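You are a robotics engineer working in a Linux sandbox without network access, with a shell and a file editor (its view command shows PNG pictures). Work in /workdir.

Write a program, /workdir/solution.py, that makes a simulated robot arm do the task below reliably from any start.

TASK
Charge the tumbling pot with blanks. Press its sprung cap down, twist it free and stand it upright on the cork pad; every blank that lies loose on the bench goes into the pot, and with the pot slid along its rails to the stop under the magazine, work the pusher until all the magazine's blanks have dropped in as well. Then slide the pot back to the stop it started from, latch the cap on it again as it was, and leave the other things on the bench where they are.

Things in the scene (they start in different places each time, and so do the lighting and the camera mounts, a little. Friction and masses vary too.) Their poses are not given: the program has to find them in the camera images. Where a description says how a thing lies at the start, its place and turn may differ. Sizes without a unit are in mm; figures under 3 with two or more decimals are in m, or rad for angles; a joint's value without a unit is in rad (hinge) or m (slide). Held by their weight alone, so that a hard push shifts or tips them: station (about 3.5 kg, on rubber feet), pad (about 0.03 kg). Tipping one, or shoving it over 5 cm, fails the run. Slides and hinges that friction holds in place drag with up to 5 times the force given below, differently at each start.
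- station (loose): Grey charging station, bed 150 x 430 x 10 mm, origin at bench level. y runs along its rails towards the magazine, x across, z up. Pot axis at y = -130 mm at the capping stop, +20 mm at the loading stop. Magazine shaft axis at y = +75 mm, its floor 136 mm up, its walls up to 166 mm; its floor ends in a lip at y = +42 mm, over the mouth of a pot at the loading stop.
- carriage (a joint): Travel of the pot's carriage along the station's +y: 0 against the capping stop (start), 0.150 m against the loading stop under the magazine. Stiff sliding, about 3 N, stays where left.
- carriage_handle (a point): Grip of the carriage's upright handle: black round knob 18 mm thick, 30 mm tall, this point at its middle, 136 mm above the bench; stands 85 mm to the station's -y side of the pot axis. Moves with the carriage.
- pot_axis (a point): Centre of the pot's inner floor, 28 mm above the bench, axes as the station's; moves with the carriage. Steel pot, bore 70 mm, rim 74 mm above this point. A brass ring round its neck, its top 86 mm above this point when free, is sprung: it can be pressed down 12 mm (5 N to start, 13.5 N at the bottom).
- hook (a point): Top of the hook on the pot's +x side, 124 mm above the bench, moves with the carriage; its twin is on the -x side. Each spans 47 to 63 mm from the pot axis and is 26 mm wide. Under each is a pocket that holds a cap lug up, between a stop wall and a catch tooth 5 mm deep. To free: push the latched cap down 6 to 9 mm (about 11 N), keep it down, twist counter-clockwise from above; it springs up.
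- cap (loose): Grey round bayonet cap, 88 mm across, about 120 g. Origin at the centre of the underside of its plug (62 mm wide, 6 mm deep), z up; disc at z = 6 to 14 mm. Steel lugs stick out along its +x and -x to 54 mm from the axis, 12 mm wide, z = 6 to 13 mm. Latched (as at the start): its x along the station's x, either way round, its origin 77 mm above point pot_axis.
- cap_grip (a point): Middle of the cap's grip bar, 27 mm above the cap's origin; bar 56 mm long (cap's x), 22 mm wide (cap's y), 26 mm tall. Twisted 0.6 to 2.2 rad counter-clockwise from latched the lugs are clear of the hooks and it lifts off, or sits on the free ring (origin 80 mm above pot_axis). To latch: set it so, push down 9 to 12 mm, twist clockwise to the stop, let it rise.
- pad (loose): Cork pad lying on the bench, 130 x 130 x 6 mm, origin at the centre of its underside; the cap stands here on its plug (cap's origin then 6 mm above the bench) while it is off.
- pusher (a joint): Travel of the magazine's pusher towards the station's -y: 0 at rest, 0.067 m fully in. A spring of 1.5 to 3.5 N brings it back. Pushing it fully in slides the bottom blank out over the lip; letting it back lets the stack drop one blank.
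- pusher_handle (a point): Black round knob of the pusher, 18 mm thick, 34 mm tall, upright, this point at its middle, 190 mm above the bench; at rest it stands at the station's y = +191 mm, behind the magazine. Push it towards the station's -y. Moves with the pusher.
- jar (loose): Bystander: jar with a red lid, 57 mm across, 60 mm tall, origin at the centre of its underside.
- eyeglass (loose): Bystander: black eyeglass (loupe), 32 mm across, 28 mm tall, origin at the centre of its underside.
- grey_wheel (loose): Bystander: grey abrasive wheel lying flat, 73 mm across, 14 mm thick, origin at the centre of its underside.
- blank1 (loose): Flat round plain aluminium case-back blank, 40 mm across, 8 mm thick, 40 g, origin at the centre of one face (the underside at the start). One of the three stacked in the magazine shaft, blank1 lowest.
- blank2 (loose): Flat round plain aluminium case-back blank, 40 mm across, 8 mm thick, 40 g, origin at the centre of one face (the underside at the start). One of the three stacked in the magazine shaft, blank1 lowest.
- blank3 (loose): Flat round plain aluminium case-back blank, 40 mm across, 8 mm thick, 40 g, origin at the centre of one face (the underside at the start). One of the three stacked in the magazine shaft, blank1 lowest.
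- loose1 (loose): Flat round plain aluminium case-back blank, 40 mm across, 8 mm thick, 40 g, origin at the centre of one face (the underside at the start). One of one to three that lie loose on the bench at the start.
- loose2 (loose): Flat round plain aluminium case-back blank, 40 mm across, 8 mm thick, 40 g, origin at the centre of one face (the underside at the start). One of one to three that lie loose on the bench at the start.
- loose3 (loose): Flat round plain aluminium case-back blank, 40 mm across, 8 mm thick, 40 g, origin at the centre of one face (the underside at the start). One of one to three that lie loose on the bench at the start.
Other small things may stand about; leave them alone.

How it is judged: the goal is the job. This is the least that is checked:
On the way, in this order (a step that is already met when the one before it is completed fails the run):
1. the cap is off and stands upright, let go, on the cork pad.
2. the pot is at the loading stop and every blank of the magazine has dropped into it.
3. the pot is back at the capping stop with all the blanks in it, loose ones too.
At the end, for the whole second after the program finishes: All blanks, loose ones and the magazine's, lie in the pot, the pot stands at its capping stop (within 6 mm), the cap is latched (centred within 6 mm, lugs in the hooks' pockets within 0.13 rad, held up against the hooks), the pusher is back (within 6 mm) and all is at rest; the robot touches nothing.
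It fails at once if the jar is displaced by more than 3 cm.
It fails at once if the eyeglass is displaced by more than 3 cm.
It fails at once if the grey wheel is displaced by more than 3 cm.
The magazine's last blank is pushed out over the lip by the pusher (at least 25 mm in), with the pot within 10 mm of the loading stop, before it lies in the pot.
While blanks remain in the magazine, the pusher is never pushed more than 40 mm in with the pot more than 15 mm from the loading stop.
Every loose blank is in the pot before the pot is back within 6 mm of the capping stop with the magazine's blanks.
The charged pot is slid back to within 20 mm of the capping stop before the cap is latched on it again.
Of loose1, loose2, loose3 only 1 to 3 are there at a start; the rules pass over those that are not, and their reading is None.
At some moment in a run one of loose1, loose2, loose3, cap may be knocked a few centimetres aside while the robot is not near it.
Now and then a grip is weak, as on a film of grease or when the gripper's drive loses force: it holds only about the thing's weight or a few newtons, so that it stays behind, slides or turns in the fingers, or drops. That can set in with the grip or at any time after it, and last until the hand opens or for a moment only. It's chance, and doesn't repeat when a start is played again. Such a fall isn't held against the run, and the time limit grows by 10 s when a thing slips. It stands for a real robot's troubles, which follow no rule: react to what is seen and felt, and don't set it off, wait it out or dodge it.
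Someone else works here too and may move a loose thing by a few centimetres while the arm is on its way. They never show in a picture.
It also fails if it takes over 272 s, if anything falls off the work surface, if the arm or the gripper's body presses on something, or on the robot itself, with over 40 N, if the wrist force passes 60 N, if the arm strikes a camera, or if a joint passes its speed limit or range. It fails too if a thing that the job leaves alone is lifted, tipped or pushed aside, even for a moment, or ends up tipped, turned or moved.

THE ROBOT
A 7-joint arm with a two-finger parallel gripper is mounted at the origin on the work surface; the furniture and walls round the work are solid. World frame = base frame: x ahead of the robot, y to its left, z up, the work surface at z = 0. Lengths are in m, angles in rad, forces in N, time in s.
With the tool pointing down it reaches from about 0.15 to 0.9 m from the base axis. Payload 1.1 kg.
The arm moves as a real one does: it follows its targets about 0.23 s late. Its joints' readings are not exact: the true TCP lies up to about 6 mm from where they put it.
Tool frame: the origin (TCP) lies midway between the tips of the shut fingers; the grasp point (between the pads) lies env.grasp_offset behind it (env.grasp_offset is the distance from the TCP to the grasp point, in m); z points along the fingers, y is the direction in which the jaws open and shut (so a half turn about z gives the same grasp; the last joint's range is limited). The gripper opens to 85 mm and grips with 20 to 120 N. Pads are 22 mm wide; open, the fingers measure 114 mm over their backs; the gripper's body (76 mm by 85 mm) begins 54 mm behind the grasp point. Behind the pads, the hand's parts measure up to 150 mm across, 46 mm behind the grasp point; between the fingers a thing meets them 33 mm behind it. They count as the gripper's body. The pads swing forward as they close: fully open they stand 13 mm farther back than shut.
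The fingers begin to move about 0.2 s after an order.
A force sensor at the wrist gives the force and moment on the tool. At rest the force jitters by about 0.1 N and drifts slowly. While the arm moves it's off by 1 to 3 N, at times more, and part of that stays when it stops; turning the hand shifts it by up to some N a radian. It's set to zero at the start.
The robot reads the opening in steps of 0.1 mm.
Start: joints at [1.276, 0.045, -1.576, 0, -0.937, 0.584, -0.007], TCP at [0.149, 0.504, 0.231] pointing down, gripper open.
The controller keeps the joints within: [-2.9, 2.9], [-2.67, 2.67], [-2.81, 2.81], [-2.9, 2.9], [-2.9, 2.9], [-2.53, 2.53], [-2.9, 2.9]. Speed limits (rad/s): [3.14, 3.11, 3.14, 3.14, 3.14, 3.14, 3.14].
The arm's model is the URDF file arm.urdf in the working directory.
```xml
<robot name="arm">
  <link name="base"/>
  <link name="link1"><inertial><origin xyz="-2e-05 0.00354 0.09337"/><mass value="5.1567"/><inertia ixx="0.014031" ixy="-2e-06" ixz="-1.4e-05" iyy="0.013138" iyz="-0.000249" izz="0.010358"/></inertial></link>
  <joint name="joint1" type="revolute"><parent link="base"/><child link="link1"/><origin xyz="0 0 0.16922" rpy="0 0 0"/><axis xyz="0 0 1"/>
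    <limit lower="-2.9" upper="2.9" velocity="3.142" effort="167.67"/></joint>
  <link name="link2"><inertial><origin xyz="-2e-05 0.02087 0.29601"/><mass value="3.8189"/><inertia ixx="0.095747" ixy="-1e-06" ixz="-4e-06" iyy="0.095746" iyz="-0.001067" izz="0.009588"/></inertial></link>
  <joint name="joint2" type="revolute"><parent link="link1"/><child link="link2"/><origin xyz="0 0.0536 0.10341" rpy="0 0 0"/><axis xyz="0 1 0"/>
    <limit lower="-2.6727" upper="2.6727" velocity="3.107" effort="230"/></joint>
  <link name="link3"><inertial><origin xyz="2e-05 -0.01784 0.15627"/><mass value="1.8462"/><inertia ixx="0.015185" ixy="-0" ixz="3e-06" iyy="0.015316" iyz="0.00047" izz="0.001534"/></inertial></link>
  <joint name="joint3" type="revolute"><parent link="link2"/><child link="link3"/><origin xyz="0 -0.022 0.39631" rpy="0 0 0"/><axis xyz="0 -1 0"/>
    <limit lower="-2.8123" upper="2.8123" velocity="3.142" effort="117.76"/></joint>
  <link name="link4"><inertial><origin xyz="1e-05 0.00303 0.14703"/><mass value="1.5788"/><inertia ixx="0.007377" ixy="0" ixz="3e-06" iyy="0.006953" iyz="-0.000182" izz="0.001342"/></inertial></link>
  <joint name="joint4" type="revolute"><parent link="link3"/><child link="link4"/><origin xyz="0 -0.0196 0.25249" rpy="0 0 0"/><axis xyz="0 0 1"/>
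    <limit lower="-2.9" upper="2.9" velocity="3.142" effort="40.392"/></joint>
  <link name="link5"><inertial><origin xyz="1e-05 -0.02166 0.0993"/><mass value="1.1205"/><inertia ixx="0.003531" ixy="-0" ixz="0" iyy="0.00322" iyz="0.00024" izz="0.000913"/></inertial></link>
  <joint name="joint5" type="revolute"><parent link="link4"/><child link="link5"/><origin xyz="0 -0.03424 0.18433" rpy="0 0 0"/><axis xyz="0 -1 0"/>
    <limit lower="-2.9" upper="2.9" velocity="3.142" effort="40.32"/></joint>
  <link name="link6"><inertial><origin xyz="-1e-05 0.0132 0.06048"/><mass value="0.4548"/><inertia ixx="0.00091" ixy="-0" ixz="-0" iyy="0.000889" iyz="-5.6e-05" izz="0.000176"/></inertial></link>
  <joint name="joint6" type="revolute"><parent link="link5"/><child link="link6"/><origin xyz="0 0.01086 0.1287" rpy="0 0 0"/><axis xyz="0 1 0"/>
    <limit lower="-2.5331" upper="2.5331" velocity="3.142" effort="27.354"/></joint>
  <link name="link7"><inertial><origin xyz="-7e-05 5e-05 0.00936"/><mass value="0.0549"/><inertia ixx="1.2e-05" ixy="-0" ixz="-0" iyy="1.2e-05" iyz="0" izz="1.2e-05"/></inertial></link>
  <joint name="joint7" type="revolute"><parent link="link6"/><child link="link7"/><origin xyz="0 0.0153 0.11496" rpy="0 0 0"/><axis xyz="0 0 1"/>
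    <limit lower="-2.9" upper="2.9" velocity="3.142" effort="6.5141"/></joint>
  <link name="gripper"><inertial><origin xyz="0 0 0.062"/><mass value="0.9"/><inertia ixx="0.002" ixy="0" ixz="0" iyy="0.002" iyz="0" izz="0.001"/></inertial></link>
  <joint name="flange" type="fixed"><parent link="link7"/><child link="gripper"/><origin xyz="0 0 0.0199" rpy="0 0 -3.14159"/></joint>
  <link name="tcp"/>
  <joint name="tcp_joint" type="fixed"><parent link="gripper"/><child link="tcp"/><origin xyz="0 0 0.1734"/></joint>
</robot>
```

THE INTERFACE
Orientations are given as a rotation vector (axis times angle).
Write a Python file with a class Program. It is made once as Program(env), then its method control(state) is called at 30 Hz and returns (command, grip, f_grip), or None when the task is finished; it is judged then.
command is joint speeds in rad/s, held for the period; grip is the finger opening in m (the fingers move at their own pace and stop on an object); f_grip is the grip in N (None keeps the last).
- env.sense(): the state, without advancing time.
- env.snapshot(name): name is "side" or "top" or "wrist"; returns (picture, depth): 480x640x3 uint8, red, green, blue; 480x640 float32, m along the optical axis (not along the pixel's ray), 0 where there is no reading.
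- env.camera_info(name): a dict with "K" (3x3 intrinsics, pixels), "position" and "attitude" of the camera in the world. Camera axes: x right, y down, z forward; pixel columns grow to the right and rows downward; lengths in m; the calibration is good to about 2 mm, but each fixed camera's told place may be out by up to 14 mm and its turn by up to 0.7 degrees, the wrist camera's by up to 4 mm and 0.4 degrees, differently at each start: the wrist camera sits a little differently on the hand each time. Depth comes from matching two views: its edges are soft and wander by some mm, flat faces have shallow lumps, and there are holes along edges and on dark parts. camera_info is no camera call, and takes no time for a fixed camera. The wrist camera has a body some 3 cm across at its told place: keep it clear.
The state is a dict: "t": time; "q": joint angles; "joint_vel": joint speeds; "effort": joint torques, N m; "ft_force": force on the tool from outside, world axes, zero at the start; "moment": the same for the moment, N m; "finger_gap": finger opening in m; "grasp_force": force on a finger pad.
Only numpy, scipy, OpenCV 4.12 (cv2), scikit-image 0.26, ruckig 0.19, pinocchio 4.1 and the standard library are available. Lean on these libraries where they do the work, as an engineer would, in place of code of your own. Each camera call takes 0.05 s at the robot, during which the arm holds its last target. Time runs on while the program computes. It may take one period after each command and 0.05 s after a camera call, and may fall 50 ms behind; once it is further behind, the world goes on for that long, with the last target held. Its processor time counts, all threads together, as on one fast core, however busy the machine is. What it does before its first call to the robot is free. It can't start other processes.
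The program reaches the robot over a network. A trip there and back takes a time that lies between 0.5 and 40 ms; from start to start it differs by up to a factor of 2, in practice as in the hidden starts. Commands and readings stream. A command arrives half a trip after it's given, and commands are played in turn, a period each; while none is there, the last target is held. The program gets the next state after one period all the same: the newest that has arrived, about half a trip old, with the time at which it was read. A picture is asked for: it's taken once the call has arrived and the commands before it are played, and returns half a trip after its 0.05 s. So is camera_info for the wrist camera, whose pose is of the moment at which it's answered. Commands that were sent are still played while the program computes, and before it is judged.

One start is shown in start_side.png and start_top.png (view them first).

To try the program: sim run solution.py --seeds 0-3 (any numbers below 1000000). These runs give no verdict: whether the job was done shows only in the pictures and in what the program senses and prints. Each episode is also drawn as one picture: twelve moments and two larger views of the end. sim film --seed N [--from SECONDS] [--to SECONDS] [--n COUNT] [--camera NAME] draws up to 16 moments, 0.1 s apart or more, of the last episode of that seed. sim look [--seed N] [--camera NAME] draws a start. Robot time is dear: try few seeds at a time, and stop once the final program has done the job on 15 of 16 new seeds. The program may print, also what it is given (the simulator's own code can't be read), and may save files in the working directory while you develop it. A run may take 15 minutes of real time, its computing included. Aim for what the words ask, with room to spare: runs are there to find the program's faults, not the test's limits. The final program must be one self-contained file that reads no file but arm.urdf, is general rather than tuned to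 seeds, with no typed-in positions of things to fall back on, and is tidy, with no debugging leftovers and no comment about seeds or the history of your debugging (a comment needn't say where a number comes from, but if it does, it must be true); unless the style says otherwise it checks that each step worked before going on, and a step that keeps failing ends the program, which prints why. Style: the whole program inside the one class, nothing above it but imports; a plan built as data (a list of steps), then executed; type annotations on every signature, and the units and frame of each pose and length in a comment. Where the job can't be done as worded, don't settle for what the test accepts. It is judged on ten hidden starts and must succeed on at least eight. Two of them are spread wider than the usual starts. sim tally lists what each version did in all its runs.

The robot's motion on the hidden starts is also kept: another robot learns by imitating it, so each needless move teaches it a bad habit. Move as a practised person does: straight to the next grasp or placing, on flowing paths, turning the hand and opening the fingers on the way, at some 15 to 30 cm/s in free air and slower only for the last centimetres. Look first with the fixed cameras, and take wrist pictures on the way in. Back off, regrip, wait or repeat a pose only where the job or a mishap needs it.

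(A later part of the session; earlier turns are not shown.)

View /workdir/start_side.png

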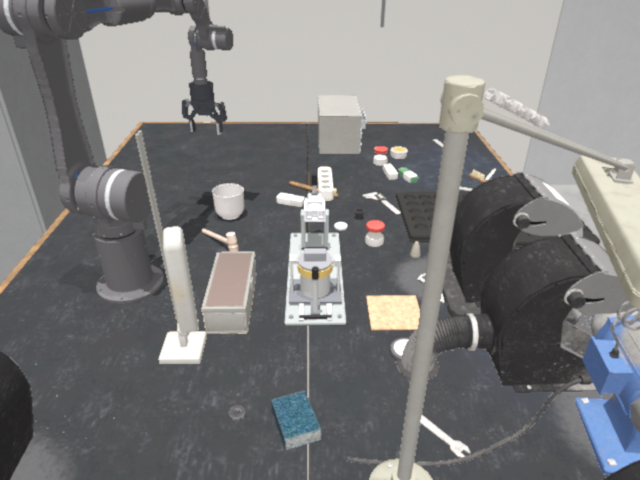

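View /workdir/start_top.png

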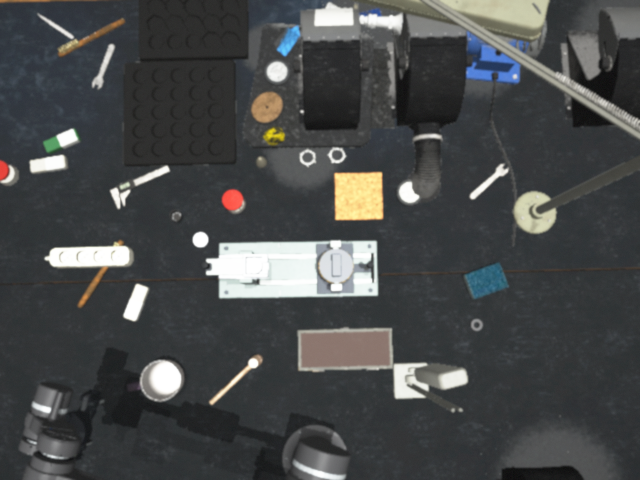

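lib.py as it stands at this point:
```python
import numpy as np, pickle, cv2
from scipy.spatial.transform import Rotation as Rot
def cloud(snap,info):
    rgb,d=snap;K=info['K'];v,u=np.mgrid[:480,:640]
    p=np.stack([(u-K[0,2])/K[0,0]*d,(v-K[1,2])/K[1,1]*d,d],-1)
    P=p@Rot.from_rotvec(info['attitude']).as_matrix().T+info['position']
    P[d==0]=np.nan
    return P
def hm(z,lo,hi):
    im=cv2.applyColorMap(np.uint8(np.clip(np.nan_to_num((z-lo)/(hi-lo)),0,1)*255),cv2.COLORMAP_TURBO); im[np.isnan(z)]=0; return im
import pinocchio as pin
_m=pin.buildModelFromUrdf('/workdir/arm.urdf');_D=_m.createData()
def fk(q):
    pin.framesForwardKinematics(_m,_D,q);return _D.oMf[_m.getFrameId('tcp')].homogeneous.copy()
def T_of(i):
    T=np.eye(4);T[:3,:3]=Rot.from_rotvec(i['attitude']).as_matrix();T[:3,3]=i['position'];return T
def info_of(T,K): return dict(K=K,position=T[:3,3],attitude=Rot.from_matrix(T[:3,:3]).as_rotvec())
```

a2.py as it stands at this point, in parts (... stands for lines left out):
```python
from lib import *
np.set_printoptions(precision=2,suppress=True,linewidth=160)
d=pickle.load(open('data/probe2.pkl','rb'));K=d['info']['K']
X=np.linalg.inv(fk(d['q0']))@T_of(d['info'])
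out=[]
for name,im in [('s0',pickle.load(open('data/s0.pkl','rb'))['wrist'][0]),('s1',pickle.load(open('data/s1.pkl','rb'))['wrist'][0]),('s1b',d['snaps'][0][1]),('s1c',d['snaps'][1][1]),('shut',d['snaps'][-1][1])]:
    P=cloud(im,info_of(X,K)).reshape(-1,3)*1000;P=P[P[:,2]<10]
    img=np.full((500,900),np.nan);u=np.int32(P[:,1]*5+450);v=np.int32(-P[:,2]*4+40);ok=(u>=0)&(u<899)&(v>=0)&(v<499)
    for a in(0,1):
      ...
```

```bash
cd /workdir; cat > solution.py <<'E'
from collections import deque
from collections.abc import Callable, Generator
from dataclasses import dataclass
from functools import partial
from typing import Any

import cv2
import numpy as np
import pinocchio as pin
import ruckig
from scipy.spatial.transform import Rotation


class Program:
    """Uncap the tumbling pot, charge it with the loose and the magazine's blanks, and cap it again.

    Units are m, rad, s and N throughout. Frames:
      world    the robot's base frame, as the joint readings place it.
      station  y along the rails towards the magazine, x across; its yaw is that of its x in the world.
      tool     origin at the TCP, z along the fingers, y across the jaws.
    A "place" is a world (x, y). A "height" is measured up from the bench as the wrist camera sees it.
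    A "pose" is the TCP's world (x, y, z, yaw), fingers down; its yaw is that of the tool's x.
    """

    Command = tuple[np.ndarray, float, float]  # joint speeds (rad/s), finger opening (m), grip (N)
    Motion = Generator[Command, None, None]

    # Station: heights (m above the bench) and lengths along its rails (m, station y).
    BED_SIZE = (0.150, 0.430)
    POT_AT_CAPPING, TRAVEL, SHAFT_Y, PUSHER_Y = -0.130, 0.150, 0.075, 0.191
    MAGAZINE_Y = 0.0725  # middle of the outline of the magazine's walls
    MAGAZINE_SIZE = (0.056, 0.063)
    HANDLE_OFFSET, STROKE = -0.085, 0.067
    POT_FLOOR, POT_RIM, RING_TOP, HOOK_TOP, HANDLE_TOP = 0.028, 0.102, 0.114, 0.124, 0.151
    SHAFT_FLOOR, MAGAZINE_TOP, PUSHER_TOP = 0.136, 0.166, 0.207
    # Cap: m above its origin; then the heights of its origin (m above the bench).
    DISC_TOP, BAR_TOP = 0.014, 0.040
    CAP_LATCHED, CAP_FREE, CAP_BOTTOMED = 0.105, 0.108, 0.096
    TWIST = 1.0  # rad counter-clockwise from latched, where the lugs are well clear of the hooks
    # Sizes (m).
    PAD_SIDE, PAD_TOP, BLANK_WIDTH, BLANK_THICKNESS, BAR_WIDTH, KNOB_WIDTH = 0.130, 0.006, 0.040, 0.008, 0.022, 0.018

    PERIOD = 1 / 30  # s
    LEAD = 0.10  # s by which the commands run ahead of the path, to cancel part of the arm's lag
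    EXPOSURE = 0.05  # s from a picture to the first state that follows it
    CRUISE, CLIMB, CREEP, TURN = 0.28, 0.22, 0.035, 1.6  # m/s level, vertical and near contact; rad/s
    MARGIN = 0.016  # m kept between the hand and things it flies past
    CELL = 0.004  # m, side of a cell of the height map
    MAP_CORNER, MAP_SHAPE = np.array([-0.2, -1.0]), (325, 500)  # place of cell (0, 0); cells along x, y

    class Failed(Exception):
        """A step did not work; the text says why."""

    @dataclass
    class Thing:
        """What is known of one thing."""

        place: np.ndarray  # m, world
        top: float  # m, height of its top face
        yaw: float = 0.0  # rad, world
        tilt: float = 0.0  # rad from level
        seen: float = -1.0  # s, when the wrist camera last saw it

    @dataclass
    class View:
        """One picture as a grid of points."""

        points: np.ndarray  # rows x columns x 3: place and height (m); NaN where there is no reading
        hsv: np.ndarray  # rows x columns x 3: hue, saturation, value
        level: np.ndarray  # rows x columns: whether the surface there is roughly level
        time: float  # s

    class Glide:
        """Jerk-limited motion of a few coordinates (m or rad), which can be re-aimed at any time."""

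        def __init__(self, start: np.ndarray, acceleration: list[float], period: float) -> None:
            self.generator = ruckig.Ruckig(len(start), period)
            self.input, self.output = ruckig.InputParameter(len(start)), ruckig.OutputParameter(len(start))
            self.input.synchronization = ruckig.Synchronization.Phase
            self.input.max_acceleration = acceleration
            self.input.max_jerk = [7 * a for a in acceleration]
            self.input.max_velocity = acceleration
            self.halt(start)

        @property
        def position(self) -> np.ndarray:
            return np.array(self.input.current_position)

        @property
        def velocity(self) -> np.ndarray:
            return np.array(self.input.current_velocity)

        @property
        def target(self) -> np.ndarray:
            return np.array(self.input.target_position)

        @property
        def arrived(self) -> bool:
            return bool(np.abs(self.target - self.position).max() < 2e-4 and np.abs(self.velocity).max() < 0.01)

        def halt(self, position: np.ndarray) -> None:
            self.input.current_position = self.input.target_position = list(position)
            self.input.current_velocity = self.input.current_acceleration = [0.0] * len(position)

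        def aim(self, target: np.ndarray, speeds: np.ndarray) -> None:
            self.input.target_position, self.input.max_velocity = list(target), list(speeds)

        def preview(self, spacing: float) -> tuple[np.ndarray, np.ndarray]:
            """Times from now (s) and positions of the motion to come."""
            path = ruckig.Trajectory(len(self.position))
            self.generator.calculate(self.input, path)
            times = np.append(np.arange(0, path.duration, spacing), path.duration)
            return times, np.array([path.at_time(t)[0] for t in times])

        def advance(self) -> None:
            self.generator.update(self.input, self.output)
            self.output.pass_to_input(self.input)

    # ------------------------------------------------------------------ plan

    def __init__(self, env: Any) -> None:
        cv2.setNumThreads(1)
        self.env = env
        self.model = pin.buildModelFromUrdf("arm.urdf")
        self.data, self.tcp_frame = self.model.createData(), self.model.getFrameId("tcp")
        self.plan: list[tuple[str, Callable[[], Program.Motion], int]] = [  # name, action, tries
            ("take the cap off and stand it on the pad", self.uncap, 5),
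            ("put the loose blanks into the pot", self.load_blanks, 8),
            ("slide the pot to the loading stop", partial(self.slide_pot, self.TRAVEL), 4),
            ("empty the magazine into the pot", self.empty_magazine, 3),
            ("slide the pot back to the capping stop", partial(self.slide_pot, 0.0), 4),
            ("latch the cap on the pot", self.recap, 6),
        ]
        self.history: deque[dict] = deque(maxlen=12)  # the latest states
        self.opening, self.squeeze = 0.085, 40.0  # m, N: the gripper's order
        self.held: str | None = None  # "cap", "blank" or "knob"
        self.bench = 0.0  # m, world z of the bench under the hand
        self.blanks: list[Program.Thing] = []  # those that lie outside the pot and the magazine
        self.fine_map = np.full(self.MAP_SHAPE, np.nan, np.float32)  # heights (m) from the wrist camera
        self.top_error = np.zeros(2)  # m, world: to be added to places from the top camera
        self.commands = self.execute()

    def control(self, state: dict) -> Command | None:
        self.state = state
        self.history.append(state)
        return next(self.commands, None)

    def execute(self) -> Motion:
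        """Run the plan; a step that fails is taken up again from how things then stand."""
        try:
            self.prepare_arm()
            self.survey()
        except self.Failed as reason:
            print(f"Stopped before moving: {reason}.")
            return
        for name, action, tries in self.plan:
            for _ in range(tries):
                try:
                    yield from action()
                    break
                except self.Failed as reason:
                    print(f"{self.state['t']:.1f} s, trouble trying to {name}: {reason}.")
                    yield from self.recover()
            else:
                print(f"Stopped: could not {name} in {tries} tries.")
                return
        yield from self.settle()
        print("Done: the pot is charged and capped.")

    def recover(self) -> Motion:
        """Let go of a knob or of nothing, and rise to where the wrist camera sees what happened."""
        self.plane.aim(self.plane.position + 0.2 * self.plane.velocity, self.plane_speeds(self.plane.target, self.CRUISE))
        if self.held not in ("cap", "blank"):
            yield from self.release(max(self.opening, 0.045))
        yield from self.rise(0.06)

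    # ------------------------------------------------------------------ steps

    def uncap(self) -> Motion:
        if self.held != "cap":
            yield from self.grasp_cap()
            if self.cap_is_hooked():
                yield from self.press_cap()
                yield from self.twist_cap(self.TWIST - self.cap_twist())
        yield from self.stand_cap_on_pad()

    def stand_cap_on_pad(self) -> Motion:
        yield from self.travel(self.pad_pose, looks=(0.20, 0.12), touch=True)
        yield from self.release(0.045)
        self.cap = self.Thing(self.pose[:2], self.PAD_TOP + self.BAR_TOP, self.pose[3])
        yield from self.rise(0.05)
        offset = self.turned(self.cap.place - self.pad.place, -self.pad.yaw)
        self.require(self.just_seen(self.cap), "the cap is not to be seen on the pad")
        self.require(np.abs(offset).max() < 0.04 and self.cap.tilt < 0.08, "the cap is not standing on the pad")

    def load_blanks(self) -> Motion:
        while True:
            if self.held != "blank":
                if not self.blanks:
                    self.add_blanks_from_top()
                if not self.blanks:
                    return
                yield from self.grasp_blank()
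            yield from self.drop_blank()

    def grasp_blank(self) -> Motion:
        blank = min(self.blanks, key=lambda b: np.linalg.norm(b.place - self.pose[:2]))
        self.opening, start, chosen = 0.060, self.state["t"], self.pose

        def goal() -> np.ndarray:
            nonlocal blank, chosen
            blank = min(self.blanks, key=lambda b: np.linalg.norm(b.place - blank.place), default=blank)
            z = self.bench + blank.top - self.BLANK_THICKNESS + 0.0005
            yaws = chosen[3] + np.arange(-15, 16) * np.pi / 16
            options = np.array([[*(blank.place + self.turned([shift, 0], yaw)), z, yaw]
                                for shift in (0, -0.006, 0.006) for yaw in yaws])
            cost = 0.005 * np.abs(options[:, 3] - chosen[3]) + np.linalg.norm(options[:, :2] - blank.place, axis=1) * 0.7
            chosen = self.roomiest(options, cost, blank.place, 0.027)
            return chosen

        try:
            yield from self.travel(goal, looks=(0.24, 0.15, 0.08, 0.03), sure=lambda: blank.seen > start)
        finally:
            self.blanks = [b for b in self.blanks if b is not blank]
        yield from self.grasp("blank", self.BLANK_WIDTH, 40.0)

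    def drop_blank(self) -> Motion:
        yaw = self.reachable_yaw(self.pot.place, self.yaw, 2 * np.pi)
        yaw += np.clip(self.pose[3] - yaw, -0.6, 0.6)
        yield from self.travel(lambda: np.array([*self.pot.place, self.bench + self.HOOK_TOP + 0.002, yaw]),
                               looks=(0.12,))
        yield from self.release(0.056)
        self.require(self.pot_fill(self.look()) > 0.005, "no blank is to be seen in the pot")

    def slide_pot(self, travel: float) -> Motion:
        """Slide the carriage to the stop at this travel (m along the station's y)."""
        yield from self.grasp_knob(self.handle, self.HANDLE_TOP)
        way = np.sign(travel - self.TRAVEL / 2) * self.rails
        start, pot, distance = self.pose[:2], self.pot.place, abs(travel - self.carriage())
        yield from self.push(start + way * (distance - 0.006), 0.16, 30.0)
        drag = -self.force()[:2] @ way
        yield from self.push(start + way * (distance + 0.006), 0.02, max(drag, 0) + 5.0)
        self.pot.place = pot + self.pose[:2] - start
        yield from self.release(0.040)
        self.look()
        self.require(abs(self.carriage() - travel) < 0.004, "the pot has not reached the stop")

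    def empty_magazine(self) -> Motion:
        yield from self.grasp_knob(self.pusher, self.PUSHER_TOP)
        rest = self.pose[:2]
        for _ in range(6):
            self.require(abs(self.carriage() - self.TRAVEL) < 0.008, "the pot is not under the magazine")
            yield from self.push(rest - self.rails * (self.STROKE - 0.001), 0.14, 20.0)
            yield from self.push(rest, 0.18, 20.0)
            yield from self.settle()
            if self.magazine_is_empty(self.look()):
                yield from self.release(0.040)
                return
        raise self.Failed("blanks are still in the magazine")

    def recap(self) -> Motion:
        if self.held != "cap":
            yield from self.grasp_cap()
        if not self.cap_is_on_pot():
            yaw = self.reachable_yaw(self.pot.place, self.yaw + self.TWIST / 2, np.pi) + self.TWIST / 2
            z = self.CAP_FREE + self.DISC_TOP + 0.002
            yield from self.travel(lambda: np.array([*self.pot.place, self.bench + z, yaw]), looks=(0.12,))
            self.cap = self.Thing(self.pose[:2], self.CAP_FREE + self.BAR_TOP, yaw)
        yield from self.press_cap()
        yield from self.twist_cap(-self.cap_twist())
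        self.lift.aim([self.bench + self.CAP_LATCHED + self.DISC_TOP], [self.CREEP])
        yield from self.release(0.045)
        yield from self.rise(0.06)
        self.require(self.just_seen(self.cap), "the cap is not to be seen on the pot")
        self.require(self.cap_is_on_pot() and abs(self.cap_twist()) < 0.1
                     and abs(self.cap.top - self.BAR_TOP - self.CAP_LATCHED) < 0.002, "the cap is not latched")

    # ------------------------------------------------------------------ parts of steps

    def grasp_cap(self) -> Motion:
        """Take the cap by its bar, with the fingertips just over its disc so that they can press on it."""
        self.opening, start, chosen = 0.048, self.state["t"], self.pose

        def goal() -> np.ndarray:
            nonlocal chosen
            z = self.bench + self.cap.top - self.BAR_TOP + self.DISC_TOP + 0.001 + 0.02 * self.cap.tilt
            if self.cap_is_on_pot():
                twist = self.cap_twist()
                yaw = self.reachable_yaw(self.pot.place, self.yaw + self.TWIST / 2, np.pi) - self.TWIST / 2 + twist
                return np.array([*self.cap.place, z, yaw])
            nearest = chosen[3] + self.wrapped(self.cap.yaw - chosen[3], np.pi)
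            options = np.array([[*self.cap.place, z, nearest + turn] for turn in (0, -np.pi, np.pi)])
            chosen = self.roomiest(options, 0.003 * np.abs(options[:, 3] - chosen[3]), self.cap.place, 0.06)
            return chosen

        yield from self.travel(goal, looks=(0.52, 0.42, 0.30, 0.17, 0.09, 0.05), sure=lambda: self.cap.seen > start)
        yield from self.grasp("cap", self.BAR_WIDTH, 60.0)

    def press_cap(self) -> Motion:
        """Push the cap down against the ring's spring, nearly to the rim."""
        unloaded = self.force()
        self.lift.aim([self.bench + self.CAP_BOTTOMED + self.DISC_TOP + 0.001], [0.03])
        while not self.lift.arrived:
            yield from self.tick()
            if self.force()[2] - unloaded[2] > 22.0:
                self.halt()
        yield from self.settle()

    def twist_cap(self, angle: float) -> Motion:
        """Turn the pressed cap by this angle (rad, counter-clockwise from above)."""
        self.plane.aim(self.plane.target + [0, 0, angle], [self.CREEP, self.CREEP, 1.2])
        while not self.plane.arrived:
            yield from self.tick()
            if abs(self.state["moment"][2]) > 1.0:
                self.halt()
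        yield from self.settle()

    def pad_pose(self) -> np.ndarray:
        """The pose that stands the held cap on the pad, as near its middle as the things round it allow."""
        z = self.bench + self.PAD_TOP + self.DISC_TOP
        shifts = [(x, y) for x in (0, -0.018, 0.018) for y in (0, -0.018, 0.018)]
        options = np.array([[*(self.pad.place + self.turned(shift, self.pad.yaw)), z, self.plane.target[2] + turn]
                            for shift in shifts for turn in (0, -0.5, 0.5, -1.0, 1.0, -1.5, 1.5)])
        cost = (0.006 * np.abs(options[:, 3] - self.plane.target[2])
                + 0.2 * np.linalg.norm(options[:, :2] - self.pad.place, axis=1))
        return self.roomiest(options, cost, self.pad.place, 0.06)

    def grasp_knob(self, place: Callable[[], np.ndarray], top: float) -> Motion:
        """Take an upright knob (top: its height, m) with one finger before it and one behind it along the rails."""
        self.opening = 0.040
        turn = self.reachable_yaw(place(), self.yaw, np.pi) - self.yaw
        yield from self.travel(lambda: np.array([*place(), self.bench + top - 0.024, self.yaw + turn]),
                               looks=(0.12, 0.05))
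        yield from self.grasp("knob", self.KNOB_WIDTH, 40.0)

    def push(self, place: np.ndarray, speed: float, limit: float) -> Motion:
        """Move level to a place at this speed (m/s), but stop where the force against it passes the limit (N)."""
        way = (place - self.pose[:2]) / np.linalg.norm(place - self.pose[:2])
        target = np.array([*place, self.pose[3]])
        self.plane.aim(target, self.plane_speeds(target, speed))
        while not self.plane.arrived:
            yield from self.tick()
            if -self.force()[:2] @ way > limit:
                self.halt()

    def grasp(self, what: str, width: float, force: float) -> Motion:
        """Shut the fingers with this force (N) on a thing of this width (m)."""
        self.opening, self.squeeze = 0.0, force
        deadline = self.state["t"] + 1.2
        while self.state["t"] < deadline:
            yield from self.tick()
            gaps = [state["finger_gap"] for state in list(self.history)[-3:]]
            if np.ptp(gaps) < 0.0004 and gaps[-1] < width + 0.004:
                break
        self.require(abs(self.state["finger_gap"] - width) < 0.004, f"the fingers have missed the {what}")
        self.held = what

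    def release(self, opening: float) -> Motion:
        """Open the fingers to this opening (m); return as soon as they have let go."""
        self.held, self.opening = None, opening
        enough, deadline = min(self.state["finger_gap"] + 0.008, opening - 0.002), self.state["t"] + 1.0
        while self.state["finger_gap"] < enough and self.state["t"] < deadline:
            yield from self.tick()

    def require(self, condition: bool, otherwise: str) -> None:
        if not condition:
            raise self.Failed(otherwise)

    # ------------------------------------------------------------------ the station's state

    @property
    def rails(self) -> np.ndarray:
        """The station's +y as a world unit vector."""
        return self.turned([0, 1], self.yaw)

    def along_rails(self, y: float) -> np.ndarray:
        """The place on the station's centre line at this station y (m)."""
        return self.magazine.place + (y - self.MAGAZINE_Y) * self.rails

    def carriage(self) -> float:
        """The carriage's travel from the capping stop (m)."""
        return float((self.pot.place - self.along_rails(self.POT_AT_CAPPING)) @ self.rails)

    def handle(self) -> np.ndarray:
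        return self.pot.place + self.HANDLE_OFFSET * self.rails

    def pusher(self) -> np.ndarray:
        return self.along_rails(self.PUSHER_Y)

    def cap_twist(self) -> float:
        """The cap's turn from latched (rad, counter-clockwise from above)."""
        return self.wrapped(self.cap.yaw - self.yaw - 1.1, np.pi) + 1.1

    def cap_is_on_pot(self) -> bool:
        return bool(np.linalg.norm(self.cap.place - self.pot.place) < 0.007 and self.cap.tilt < 0.08
                    and abs(self.cap.top - self.BAR_TOP - self.CAP_LATCHED) < 0.008)

    def cap_is_hooked(self) -> bool:
        return self.cap_is_on_pot() and self.cap_twist() < 0.7

    def just_seen(self, thing: Thing) -> bool:
        return thing.seen == self.view.time

    def pot_fill(self, view: View) -> float:
        """How far the highest blank reaches above the pot's floor (m)."""
        heights = view.points[self.near(view, self.pot.place, 0.029)][:, 2]
        self.require(len(heights) > 30, "the inside of the pot is not to be seen")
        return float(np.percentile(heights, 97) - self.POT_FLOOR)

    def magazine_is_empty(self, view: View) -> bool:
        heights = view.points[self.near(view, self.along_rails(self.SHAFT_Y), 0.015) & view.level][:, 2]
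        self.require(len(heights) > 10, "the inside of the magazine is not to be seen")
        return bool(np.median(heights) < self.SHAFT_FLOOR + self.BLANK_THICKNESS / 2)

    # ------------------------------------------------------------------ moving

    def prepare_arm(self) -> None:
        self.posture, self.joints = self.state["q"].copy(), self.state["q"].copy()  # rad: preferred, last commanded
        start = self.measured_pose()
        self.plane = self.Glide(start[[0, 1, 3]], [0.8, 0.8, 5.0], self.PERIOD)  # world x, y and yaw
        self.lift = self.Glide(start[[2]], [0.9], self.PERIOD)  # world z

    @property
    def pose(self) -> np.ndarray:
        """The pose that the commanded path has reached."""
        return np.insert(self.plane.position, 2, self.lift.position)

    def tool(self, joints: np.ndarray) -> pin.SE3:
        """The tool frame in the world."""
        pin.framesForwardKinematics(self.model, self.data, joints)
        return self.data.oMf[self.tcp_frame].copy()

    def measured_pose(self) -> np.ndarray:
        tool = self.tool(self.state["q"])
        return np.array([*tool.translation, np.arctan2(tool.rotation[1, 0], tool.rotation[0, 0])])

    def force(self) -> np.ndarray:
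        """The force on the tool (N, world), lightly smoothed."""
        return np.mean([state["ft_force"] for state in list(self.history)[-2:]], axis=0)

    def tick(self) -> Motion:
        """Follow the path for one period, and check that what is carried is still there."""
        self.plane.advance()
        self.lift.advance()
        pose = self.pose + self.LEAD * np.insert(self.plane.velocity, 2, self.lift.velocity)
        goal = pin.SE3(pin.rpy.rpyToMatrix(np.pi, 0.0, pose[3]), pose[:3])
        joints = self.joints.copy()
        for _ in range(2):
            tool = self.tool(joints)
            error = np.append(goal.translation - tool.translation, pin.log3(goal.rotation @ tool.rotation.T))
            jacobian = pin.computeFrameJacobian(self.model, self.data, joints, self.tcp_frame, pin.LOCAL_WORLD_ALIGNED)
            relax = 3.0 * np.linalg.norm(error[:3]) * (self.posture - joints) * [0, 0, 0, 1, 1, 1, 0]
            joints += relax + jacobian.T @ np.linalg.solve(jacobian @ jacobian.T + 1e-5 * np.eye(6), error - jacobian @ relax)
        speeds = (joints - self.joints) / self.PERIOD
        speeds /= max(1.0, np.abs(speeds).max() / 2.6)
        self.joints = self.joints + speeds * self.PERIOD
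        yield speeds, self.opening, self.squeeze
        if self.held and self.state["finger_gap"] < 0.012:
            lost, self.held = self.held, None
            raise self.Failed(f"the {lost} has slipped from the fingers")

    def halt(self) -> None:
        """Stop where the hand is now."""
        pose = self.measured_pose()
        pose[3] = self.pose[3] + self.wrapped(pose[3] - self.pose[3], 2 * np.pi)
        for glide, here in ((self.plane, pose[[0, 1, 3]]), (self.lift, pose[[2]])):
            glide.halt(np.where(np.abs(glide.velocity) > 1e-3, here, glide.position))

    def settle(self) -> Motion:
        """Wait until the arm has caught up with its path."""
        while not (self.plane.arrived and self.lift.arrived):
            yield from self.tick()
        for _ in range(12):
            if np.abs(self.state["joint_vel"]).max() < 0.03:
                return
            yield from self.tick()

    def rise(self, distance: float) -> Motion:
        """Go straight up and take a picture after about this distance (m), without stopping."""
        z = self.pose[2] + distance
        self.lift.aim([z + 0.025], [self.CLIMB])
        while self.pose[2] < z:
            yield from self.tick()
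        self.look()

    def plane_speeds(self, target: np.ndarray, speed: float) -> np.ndarray:
        """Limits for world x, y (m/s) and yaw (rad/s) that give this speed towards the target (x, y, yaw)."""
        way = np.abs(target[:2] - self.plane.position[:2])
        return np.append(speed * np.maximum(way / max(np.linalg.norm(way), 1e-6), 0.4), self.TURN)

    def travel(self, goal: Callable[[], np.ndarray], looks: tuple[float, ...],
               sure: Callable[[], bool] = lambda: True, touch: bool = False) -> Motion:
        """Fly up, over and down to the pose goal() in one arc, clear of the height map.

        A wrist picture is taken, and the goal renewed, at each of the distances to go (m) in looks.
        The last stretch is flown only if sure(). With touch, the move ends on feeling a support.
        """
        target, pending, unloaded, under_way = goal(), list(looks), self.force(), False
        speeds = self.plane_speeds(target[[0, 1, 3]], self.CRUISE)
        while True:
            aside, above = np.linalg.norm(target[:2] - self.pose[:2]), self.pose[2] - target[2]
            if pending and np.hypot(aside, above) < pending[0]:
                pending = [distance for distance in pending if distance < np.hypot(aside, above) - 0.015]
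                self.look()
                target = goal()
                self.require(len(pending) > 0 or sure(), "the thing to be grasped is not where it was")
                continue
            self.plane.aim(target[[0, 1, 3]], speeds)
            landing = aside < 0.006 and abs(target[3] - self.pose[3]) < 0.1
            if landing:
                self.lift.aim([target[2] - 0.002 * touch], [np.clip(6.0 * (abs(above) - 0.012), self.CREEP, self.CLIMB)])
            else:
                times, path = self.plane.preview(0.08)
                floors = self.floors(path)
                slope = min(self.pose[2], target[2] + 0.025 + 0.8 * aside)
                self.lift.aim([max(floors.max(), target[2] + 0.012, slope)], [self.CLIMB])
                shortfall = (floors - 0.9 * self.CLIMB * np.maximum(times - 0.2, 0)).max() - self.pose[2]
                under_way = shortfall < (0.012 if under_way else 0.004)
                if not under_way:
                    self.plane.aim(self.plane.position + 0.2 * self.plane.velocity, speeds)
            yield from self.tick()
            if not landing or self.lift.velocity[0] > 0:
                unloaded += 0.15 * (self.force() - unloaded)
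            elif self.force()[2] - unloaded[2] > (5.0 if touch and above < 0.012 else 9.0):
                self.halt()
                self.require(touch, "the hand has met something on the way down")
                return
            if landing and self.plane.arrived and self.lift.arrived:
                return

    def reachable_yaw(self, place: np.ndarray, yaw: float, symmetry: float) -> float:
        """Of the yaws (rad) that differ from this one by the symmetry, that nearest the last joint's middle."""
        bearing = np.arctan2(place[1], place[0])
        return bearing + self.wrapped(yaw - bearing, symmetry)

    # ------------------------------------------------------------------ room for the hand

    def hand_outline(self, reach: float) -> tuple[np.ndarray, np.ndarray, np.ndarray]:
        """The hand and its load as boxes seen from above, sampled out to this reach (m) round them.

        Returns the samples (tool x and -y, m), each box's distance from each sample (m),
        and each box's underside (m above the TCP).
        """
        jaw = max(self.opening, self.BLANK_WIDTH if self.held == "blank" else self.BAR_WIDTH) / 2
        boxes = [  # middle x, half size x, half size y, underside
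            (0.0, 0.011, jaw + 0.015, 0.0),  # fingers
            (0.0, 0.019, 0.062 + 0.3 * jaw, 0.042),  # their links
            (0.0, 0.038, 0.043, 0.070),  # body
            (0.070, 0.028, 0.028, 0.122),  # camera
            (0.0, 0.080, 0.080, 0.245),  # wrist
        ]
        boxes += {"cap": [(0.0, 0.054, 0.044, -0.016)], "blank": [(0.0, 0.020, 0.020, -0.004)]}.get(self.held, [])
        middle, half_x, half_y, underside = np.array(boxes).T[:, :, None]
        x, y = np.mgrid[-0.11:0.125:self.CELL, -0.11:0.112:self.CELL].reshape(2, -1)
        distance = np.hypot(np.maximum(np.abs(x - middle) - half_x, 0), np.maximum(np.abs(y) - half_y, 0))
        keep = distance.min(axis=0) <= reach
        return np.stack([x[keep], y[keep]]), distance[:, keep], underside

    def heights_under(self, heights: np.ndarray, samples: np.ndarray, spots: np.ndarray) -> np.ndarray:
        """A height map's values under the hand's samples, for each spot (world x, y, yaw)."""
        cos, sin = np.cos(spots[:, 2:]), np.sin(spots[:, 2:])
        row = (spots[:, :1] + cos * samples[0] - sin * samples[1] - self.MAP_CORNER[0]) / self.CELL
        column = (spots[:, 1:2] + sin * samples[0] + cos * samples[1] - self.MAP_CORNER[1]) / self.CELL
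        return cv2.remap(heights, np.float32(column), np.float32(row), cv2.INTER_NEAREST)

    def floors(self, path: np.ndarray) -> np.ndarray:
        """The lowest safe TCP z (m, world) at each spot (world x, y, yaw) of a path."""
        samples, distance, underside = self.hand_outline(self.MARGIN)
        lowest = np.where(distance <= self.MARGIN, underside, np.inf).min(axis=0)
        return (self.heights_under(self.height_map, samples, path) - lowest).max(axis=1) + self.bench + self.MARGIN

    def roomiest(self, poses: np.ndarray, cost: np.ndarray, place: np.ndarray, radius: float) -> np.ndarray:
        """The pose with the most room (m) round the hand less its cost; what lies within radius of place is ignored."""
        enough = 0.02
        heights = self.height_map.copy()
        cv2.circle(heights, self.cells(place)[::-1].tolist(), round(radius / self.CELL), 0.0, -1)
        samples, distance, underside = self.hand_outline(enough)
        above_tcp = self.heights_under(heights, samples, poses[:, [0, 1, 3]]) + self.bench - poses[:, 2:3]
        room = np.full(len(poses), enough)
        for box_distance, box_underside in zip(distance, underside):
            blocked = above_tcp > max(box_underside - 0.006, 0.004)
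            room = np.minimum(room, np.where(blocked, box_distance, enough).min(axis=1))
        out_of_range = np.abs(poses[:, 3] - np.arctan2(poses[:, 1], poses[:, 0])) > 2.7
        return poses[np.argmax(2 * np.sqrt(room * enough) - cost - out_of_range)]

    def cells(self, places: np.ndarray) -> np.ndarray:
        """The height map's (row, column) for places."""
        return np.clip(np.rint((places - self.MAP_CORNER) / self.CELL), 0, np.array(self.MAP_SHAPE) - 1).astype(int)

    def rasterise(self, points: np.ndarray) -> np.ndarray:
        """The greatest height (m) of these points (place and height) in each cell; NaN where there is none."""
        points = points[np.isfinite(points[..., 2])]
        heights = np.full(self.MAP_SHAPE, -1.0, np.float32)
        np.maximum.at(heights.reshape(-1), self.cells(points[:, :2]) @ [self.MAP_SHAPE[1], 1], np.float32(points[:, 2]))
        return np.where(heights > -1.0, heights, np.float32(np.nan))

    def update_height_map(self) -> None:
        """Join both cameras' heights, and draw in the station's thin and dark parts from its model."""
        shift = np.rint(self.top_error / self.CELL).astype(int)
        heights = np.where(np.isnan(self.fine_map), np.roll(self.coarse_map, shift, axis=(0, 1)), self.fine_map)
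        parts = [(self.pot.place, 0.044, self.RING_TOP), (self.handle(), 0.009, self.HANDLE_TOP),
                 (self.magazine.place, 0.030, self.MAGAZINE_TOP), (self.pusher(), 0.009, self.PUSHER_TOP)]
        parts += [(self.pot.place + self.turned([x, 0], self.yaw), 0.012, self.HOOK_TOP) for x in (-0.055, 0.055)]
        model = np.zeros_like(heights)
        for place, radius, top in parts:
            cv2.circle(model, self.cells(place)[::-1].tolist(), round(radius / self.CELL), top, -1)
        self.height_map = np.maximum(heights, model)

    # ------------------------------------------------------------------ the top camera

    def survey(self) -> None:
        """Find everything roughly with the top camera, and correct the wrist camera's mount."""
        self.calibrate_wrist_camera()
        view, flat = self.look_from_top()
        self.find_station(view, flat)
        cork = [cv2.minAreaRect(patch) for patch in self.patches(flat, self.is_cork(view) & ~(view.points[..., 2] > 0.025), 200)]
        cork = [rect for rect in cork if 0.09 < min(rect[1]) and max(rect[1]) < 0.15]
        self.require(len(cork) > 0, "the cork pad is not to be seen")
        middle, _, angle = max(cork, key=lambda rect: min(rect[1]))
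        self.pad = self.Thing(np.array(middle), self.PAD_TOP, np.radians(angle))
        self.blanks = self.white_discs(view, flat)

        self.tool(self.state["q"])
        arm = np.array([frame.translation[:2] for frame in self.data.oMi])
        on_arm = np.zeros(self.MAP_SHAPE, np.uint8)
        cv2.polylines(on_arm, [np.int32(self.cells(arm)[:, ::-1])], False, 1, round(0.28 / self.CELL))
        heights = np.nan_to_num(self.rasterise(view.points))
        self.coarse_map = np.where((heights < 0.015) | (on_arm > 0) & (heights > 0.15), np.float32(0), heights)
        self.update_height_map()

    def look_from_top(self) -> tuple[View, np.ndarray]:
        """A top view, and for each pixel the place at which its ray is at a blank's height."""
        info = self.env.camera_info("top")
        picture, depth = self.env.snapshot("top")
        rays = self.pixel_rays(info["K"]) @ np.float32(Rotation.from_rotvec(info["attitude"]).as_matrix().T)
        depth = self.cleaned(depth, 0.04)
        rotation, bench = self.fit_bench(rays * depth[..., None], -info["position"][2], 0.03)
        rays = rays @ rotation.T
        origin = np.float32([*(info["position"][:2] + self.top_error), -bench])
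        flat = origin[:2] + rays[..., :2] * (self.BLANK_THICKNESS - origin[2]) / rays[..., 2:]
        hsv = cv2.cvtColor(picture, cv2.COLOR_RGB2HSV)
        return self.View(origin + rays * depth[..., None], hsv, np.isfinite(depth), self.state["t"]), flat

    def find_station(self, view: View, flat: np.ndarray) -> None:
        """The bed is the pale rectangle of the right size; the magazine's end of it is the taller near its middle."""
        pale = (view.hsv[..., 2] > 1.5 * np.median(view.hsv[..., 2]) + 10) & ~self.is_cork(view)
        filled = np.zeros(pale.shape, np.uint8)
        cv2.drawContours(filled, cv2.findContours(np.uint8(pale), cv2.RETR_EXTERNAL, cv2.CHAIN_APPROX_SIMPLE)[0], -1, 1, -1)
        filled = cv2.morphologyEx(filled, cv2.MORPH_CLOSE, np.ones((3, 3), np.uint8))
        wide = cv2.morphologyEx(filled, cv2.MORPH_OPEN, cv2.getStructuringElement(cv2.MORPH_ELLIPSE, (35, 35)))
        rects = [self.outline(patch) for patch in self.patches(flat, wide, 2000)]
        rects = [rect for rect in rects if np.abs(rect[1] - self.BED_SIZE).max() < 0.04]
        self.require(len(rects) > 0, "the station is not to be seen")
        middle, _, yaw = min(rects, key=lambda rect: np.abs(rect[1] - self.BED_SIZE).max())
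        ends = [np.mean(view.points[self.near(view, middle + self.turned([0, y], yaw), 0.02)][:, 2]) for y in (0.06, -0.06)]
        self.yaw = self.wrapped(yaw + np.pi * (ends[0] < ends[1]), 2 * np.pi)
        self.magazine = self.Thing(middle + self.MAGAZINE_Y * self.rails, self.MAGAZINE_TOP)
        self.pot = self.Thing(self.along_rails(self.POT_AT_CAPPING), self.RING_TOP)
        self.cap = self.Thing(self.pot.place, self.CAP_LATCHED + self.BAR_TOP, self.yaw)

    def white_discs(self, view: View, flat: np.ndarray) -> list[Thing]:
        """What looks from the top like a blank on the bench, within the arm's reach."""
        bright = (view.hsv[..., 2] > 0.5 * (np.median(view.hsv[..., 2]) + 215)) & (view.hsv[..., 1] < 60)
        discs = []
        for patch in self.patches(np.dstack([flat, view.points[..., 2]]), bright, 100, 300):
            places = np.ascontiguousarray(patch[:, :2])
            middle, radius = cv2.minEnclosingCircle(places)
            roundness = np.sqrt(2 * places.var(axis=0).sum()) / radius
            solid = np.linalg.norm(places - middle, axis=1).min() < 0.004
            if (0.017 < radius < 0.0235 and roundness > 0.92 and solid and np.nanmedian(patch[:, 2]) < 0.02
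                    and np.hypot(*middle) < 0.88):
                discs.append(self.Thing(np.array(middle), self.BLANK_THICKNESS))
        return discs

    def add_blanks_from_top(self) -> None:
        self.blanks += self.white_discs(*self.look_from_top())

    # ------------------------------------------------------------------ the wrist camera

    def calibrate_wrist_camera(self) -> None:
        """Shift the told mount so that the open fingers' pads appear where they are in the tool frame."""
        info = self.env.camera_info("wrist")
        picture, depth = self.env.snapshot("wrist")
        told = self.tool(self.state["q"]).inverse() * pin.SE3(pin.exp3(info["attitude"]), info["position"])
        rays = self.pixel_rays(info["K"]) @ np.float32(told.rotation.T)
        x, y, z = (rays * depth[..., None] + told.translation)[depth > 0].T
        grey = np.float32(cv2.cvtColor(picture, cv2.COLOR_RGB2GRAY))
        beside_pads = (z > -0.042) & (z < -0.024)
        faces, flanks, tips = [], [], []
        for side in (-1, 1):
            inner = beside_pads & (np.abs(x) < 0.005) & (np.abs(side * y - self.state["finger_gap"] / 2) < 0.006)
            self.require(inner.sum() > 30, "the fingers are not to be seen in the wrist picture")
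            faces.append(np.median(y[inner]))
            flank_y = faces[-1] + side * 0.004
            flanks.append(np.median(x[beside_pads & (np.abs(y - flank_y) < 0.0015) & (x > 0.003)]))
            along = np.arange(-0.022, -0.004, 0.0002)
            line = np.stack([np.full_like(along, flanks[-1]), np.full_like(along, flank_y), along], axis=1)
            pixels = (line - told.translation) @ told.rotation @ info["K"].T
            shade = cv2.remap(grey, np.float32(pixels[None, :, :2] / pixels[None, :, 2:]), None, cv2.INTER_LINEAR)[0]
            fall = shade[:-10] - shade[10:]
            tips.append((fall.max(), along[5 + fall.argmax()]))
        error = np.array([np.mean(flanks) - 0.0105, np.mean(faces), max(tips)[1] + 0.013])
        self.mount = told.translation - np.clip(error, -0.006, 0.006)  # m, the camera in the tool frame
        self.wrist_rays = np.ascontiguousarray(rays[::2, ::2])  # tool frame, per m of depth

    def look(self) -> View:
        """Take a wrist picture, moving or not, and update all that is known from it."""
        picture, depth = self.env.snapshot("wrist")
        self.state = self.env.sense()
        self.history.append(self.state)
        times = [state["t"] for state in self.history]
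        joints = [np.interp(times[-1] - self.EXPOSURE, times, angles) for angles in zip(*(s["q"] for s in self.history))]
        self.view = self.wrist_view(picture, depth, self.tool(np.array(joints)))
        self.see_station(self.view)
        self.see_pad(self.view)
        self.see_cap_and_blanks(self.view)
        seen = self.rasterise(self.view.points)
        self.fine_map = np.where(np.isnan(seen) | (self.fine_map > 0.07), np.fmax(seen, self.fine_map), seen)
        self.update_height_map()
        return self.view

    def wrist_view(self, picture: np.ndarray, depth: np.ndarray, tool: pin.SE3) -> View:
        """Turn a wrist picture into points, levelled on the bench, without the hand and what it holds."""
        depth = self.cleaned(depth, 0.012)[::2, ::2]
        in_tool = self.wrist_rays * depth[..., None] + np.float32(self.mount)
        x, y, z = np.moveaxis(in_tool, -1, 0)
        own = (z < 0.003) & (np.abs(x) < 0.026) & (np.abs(y) < 0.08) | (z < -0.06) & (np.hypot(x, y) < 0.09)
        if self.held in ("cap", "blank"):
            own |= (z < 0.035) & (np.hypot(x, y) < (0.064 if self.held == "cap" else 0.03))
        in_tool[cv2.dilate(np.uint8(own), np.ones((3, 3), np.uint8)) > 0] = np.nan
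        rotation, bench = self.fit_bench(in_tool @ np.float32(tool.rotation.T), self.bench - tool.translation[2], 0.012)
        self.bench = tool.translation[2] + bench
        points = in_tool @ np.float32(rotation @ tool.rotation).T + np.float32([*tool.translation[:2], -bench])
        heights = np.ascontiguousarray(points[..., 2])
        rise = np.hypot(cv2.Sobel(heights, -1, 1, 0), cv2.Sobel(heights, -1, 0, 1)) / 8
        run = depth * np.linalg.norm(self.wrist_rays[0, 1] - self.wrist_rays[0, 0])
        level = (rise < 0.55 * run) & np.isfinite(heights)
        return self.View(points, cv2.cvtColor(picture[::2, ::2], cv2.COLOR_RGB2HSV), level, self.state["t"])

    def see_station(self, view: View) -> None:
        """Locate the magazine by the top of its walls, the pot by its ring or its hooks, and the rails by both."""
        for patch in self.patches_at(view, self.MAGAZINE_TOP, self.magazine.place, 0.11):
            middle, size = self.extent(patch, self.yaw)
            if np.abs(size - self.MAGAZINE_SIZE).max() < 0.005:
                moved = middle - self.magazine.place
                if self.magazine.seen < 0:
                    self.top_error = moved
                    for thing in (self.pad, self.cap, *self.blanks):
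                        thing.place = thing.place + moved * (thing.seen < 0)
                if self.pot.seen < 0 or np.linalg.norm(moved) > 0.008:
                    self.pot.place = self.pot.place + moved
                self.magazine.place, self.magazine.seen = middle, view.time

        hooks = [self.extent(patch, self.yaw) for patch in self.patches_at(view, self.HOOK_TOP, self.pot.place, 0.11)]
        hooks = [middle for middle, size in hooks if np.abs(size - (0.015, 0.025)).max() < 0.005]
        if len(hooks) == 2 and abs(np.linalg.norm(hooks[0] - hooks[1]) - 0.110) < 0.005:
            self.pot.place, self.pot.seen = np.mean(hooks, axis=0), view.time

        span = self.magazine.place - self.pot.place
        if self.just_seen(self.pot) and self.just_seen(self.magazine) and np.linalg.norm(span) > 0.15:
            self.yaw += self.wrapped(np.arctan2(-span[0], span[1]) - self.yaw, 2 * np.pi)

    def see_pad(self, view: View) -> None:
        """Move the pad's place as little as takes in all the cork that is seen."""
        low = np.abs(view.points[..., 2] - self.PAD_TOP) < 0.003
        patches = self.patches(view.points[..., :2], self.is_cork(view) & low & self.near(view, self.pad.place, 0.17), 300)
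        if patches:
            cork = np.vstack(patches)
            _, size, yaw = self.outline(cork)
            if size.min() > 0.06:
                self.pad.yaw = yaw
            middle, size = self.extent(cork, self.pad.yaw)
            play = np.maximum(self.PAD_SIDE - size, 0) / 2
            offset = np.clip(self.turned(self.pad.place - middle, -self.pad.yaw), -play, play)
            self.pad.place, self.pad.seen = middle + self.turned(offset, self.pad.yaw), view.time

    def see_cap_and_blanks(self, view: View) -> None:
        """Pick the cap's bar and the blanks out of the level faces, on whatever they lie."""
        found = []
        for patch in self.patches(view.points, view.level & (view.hsv[..., 1] < 70), 40, 6000):
            if not (0.0003 < cv2.contourArea(cv2.convexHull(patch[:, :2].copy())) < 0.0015):
                continue
            centre = patch.mean(axis=0)
            normal = np.linalg.svd(patch - centre, full_matrices=False)[2][2]
            around = view.points[self.near(view, centre[:2], 0.05)]
            on_face = around[np.abs((around - centre) @ normal) < 0.0025]
            reach = np.linalg.norm(patch[:, :2] - centre[:2], axis=1).max() + 0.005
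            on_face = on_face[np.linalg.norm(on_face[:, :2] - centre[:2], axis=1) < reach]
            middle, size, yaw = self.outline(on_face[:, :2])
            thing = self.Thing(middle, float(centre[2]), yaw + np.pi / 2, float(np.arccos(abs(normal[2]))), view.time)
            radius, drop = np.linalg.norm(around[:, :2] - middle, axis=1), (centre - around) @ normal * np.sign(normal[2])
            if np.abs(size - (self.BAR_WIDTH, 0.056)).max() < 0.006:
                disc = drop[(radius > 0.032) & (radius < 0.041)]
                if len(disc) > 20 and abs(np.median(disc) - self.BAR_TOP + self.DISC_TOP) < 0.005 and self.held != "cap":
                    self.cap = thing
            elif np.abs(size - self.BLANK_WIDTH + 0.001).max() < 0.004 and reach < 0.027:
                rim = drop[(radius > 0.024) & (radius < 0.030)]
                stowed = min(np.linalg.norm(middle - place) for place in (self.pot.place, self.magazine.place)) < 0.025
                if len(rim) > 10 and 0.004 < np.median(rim) < 0.022 and not stowed:
                    found.append(thing)

        def still_there(blank: Program.Thing) -> bool:
            if any(np.linalg.norm(blank.place - other.place) < 0.03 for other in found):
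                return False
            heights = view.points[self.near(view, blank.place, 0.012 if blank.seen > 0 else 0.03)][:, 2]
            return len(heights) < 25 or heights.max() > blank.top - 0.004

        self.blanks = found + [blank for blank in self.blanks if still_there(blank)]

    # ------------------------------------------------------------------ picture and plane geometry

    @staticmethod
    def pixel_rays(intrinsics: np.ndarray) -> np.ndarray:
        """Each pixel's ray in the camera frame, per m of depth."""
        row, column = np.mgrid[:480, :640]
        return np.float32(np.dstack([column, row, np.ones_like(row)]) @ np.linalg.inv(intrinsics).T)

    @staticmethod
    def cleaned(depth: np.ndarray, jump: float) -> np.ndarray:
        """Depth (m) with specks filled, and NaN in holes and where it changes by more than jump (m) within a pixel."""
        depth = cv2.medianBlur(depth, 3)
        spread = cv2.morphologyEx(depth, cv2.MORPH_GRADIENT, np.ones((3, 3), np.uint8))
        return np.where((depth > 0) & (spread < jump), depth, np.float32(np.nan))

    @staticmethod
    def fit_bench(points: np.ndarray, expected: float, tolerance: float) -> tuple[np.ndarray, float]:
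        """The rotation that levels the bench in these points (m, world axes), and the bench's z after it."""
        points = points[::5, ::5].reshape(-1, 3)
        points = points[np.abs(points[:, 2] - expected) < tolerance]
        if len(points) < 150:
            return np.eye(3, dtype=np.float32), expected
        terms = np.column_stack([points[:, :2], np.ones(len(points))])
        plane = np.array([0, 0, np.percentile(points[:, 2], 25)])
        for band in (0.35, 0.25, 0.2, 0.2):
            close = np.abs(terms @ plane - points[:, 2]) < band * tolerance
            plane = np.linalg.lstsq(terms[close], points[close, 2], rcond=None)[0]
        return np.float32(pin.exp3(np.array([-plane[1], plane[0], 0.0]))), float(plane[2])

    @staticmethod
    def is_cork(view: View) -> np.ndarray:
        return cv2.inRange(view.hsv, (8, 50, 90), (35, 255, 255)) > 0

    @staticmethod
    def near(view: View, place: np.ndarray, radius: float) -> np.ndarray:
        """Which of a view's points lie within this radius (m) of a place."""
        return (view.points[..., 0] - float(place[0])) ** 2 + (view.points[..., 1] - float(place[1])) ** 2 < radius ** 2

    @staticmethod
    def patches(values: np.ndarray, mask: np.ndarray, least: int, most: int = 10 ** 6) -> list[np.ndarray]:
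        """The values in each connected part of a mask that has between least and most pixels."""
        _, labels, stats, _ = cv2.connectedComponentsWithStats(np.uint8(mask), connectivity=4)
        return [values[y:y + h, x:x + w][labels[y:y + h, x:x + w] == label]
                for label, (x, y, w, h, area) in enumerate(stats) if label and least <= area <= most]

    def patches_at(self, view: View, height: float, place: np.ndarray, radius: float) -> list[np.ndarray]:
        """The places of each face at this height (m) within radius (m) of a place."""
        mask = (np.abs(view.points[..., 2] - height) < 0.0025) & self.near(view, place, radius)
        mask &= cv2.dilate(np.uint8(mask & view.level), np.ones((5, 5), np.uint8)) > 0
        return self.patches(view.points[..., :2], mask, 25)

    @staticmethod
    def outline(places: np.ndarray) -> tuple[np.ndarray, np.ndarray, float]:
        """The smallest rectangle round places: its middle, its short and long side (m), the short side's yaw."""
        middle, size, angle = cv2.minAreaRect(np.float32(1000 * places))
        return np.array(middle) / 1000, np.sort(size) / 1000, np.radians(angle) + np.pi / 2 * (size[0] > size[1])

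    def extent(self, places: np.ndarray, yaw: float) -> tuple[np.ndarray, np.ndarray]:
        """The middle and the sides (m) of the rectangle round places whose first side has this yaw."""
        low, high = np.percentile(self.turned(places, -yaw), [0.5, 99.5], axis=0)
        return self.turned((low + high) / 2, yaw), high - low

    @staticmethod
    def turned(vectors: Any, angle: float) -> np.ndarray:
        """Level vectors turned counter-clockwise by an angle (rad)."""
        return np.asarray(vectors) @ np.array([[np.cos(angle), np.sin(angle)], [-np.sin(angle), np.cos(angle)]])

    @staticmethod
    def wrapped(angle: float, period: float) -> float:
        """An angle (rad) brought within half a period of zero."""
        return (angle + period / 2) % period - period / 2
E
cat > off.py <<'E'
from lib import *
import time,importlib,solution
np.set_printoptions(precision=4,suppress=True,linewidth=160)
class Env:
    def __init__(s,d): s.d=d
    def snapshot(s,n): return s.d[n][0]
    def camera_info(s,n): return s.d[n][1]
    def sense(s): return s.st
for k in (0,1):
    d=pickle.load(open(f'data/s{k}.pkl','rb'));e=Env(d);p=solution.Program(e);p.state=d['st'];p.prepare_arm()
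    t=time.process_time();p.survey();print('t',time.process_time()-t,p.mount,p.yaw,p.magazine,p.pad,p.blanks,sep='\n ')
cv2.imwrite('m2.png',hm(p.height_map[::-1,::-1],0,.25))
g=pickle.load(open('data/probe2.pkl','rb'))
for tag,im,t0,st in g['snaps'][1:]:
    p.history.clear();p.history.extend([l[0] for l in g['log'] if l[0]['t']<st['t']][-8:]);e.st=st;d['wrist']=(im,0)
    t=time.process_time();v=p.look();print(tag,st['t'],round(time.process_time()-t,3),'bench',round(p.bench,4),'yaw',round(p.yaw,4),'carriage',round(p.carriage(),4))
    for n,x in [('mag',p.magazine),('pot',p.pot),('cap',p.cap),('pad',p.pad)]+[('b',b) for b in p.blanks]:
        if x.seen==v.time: print('   ',n,x.place,round(x.top,4),round(x.yaw,3),round(x.tilt,3))
    print('   ',len(p.blanks),[p.extent(a,p.yaw)[1] for a in p.patches_at(v,.166,p.magazine.place,.11)],[p.extent(a,p.yaw)[1] for a in p.patches_at(v,.124,p.pot.place,.11)])
cv2.imwrite('m.png',cv2.resize(np.hstack([cv2.imread('m2.png'),hm(p.height_map[::-1,::-1],0,.25)]),None,fx=2,fy=2,interpolation=0))
E
python off.py
```

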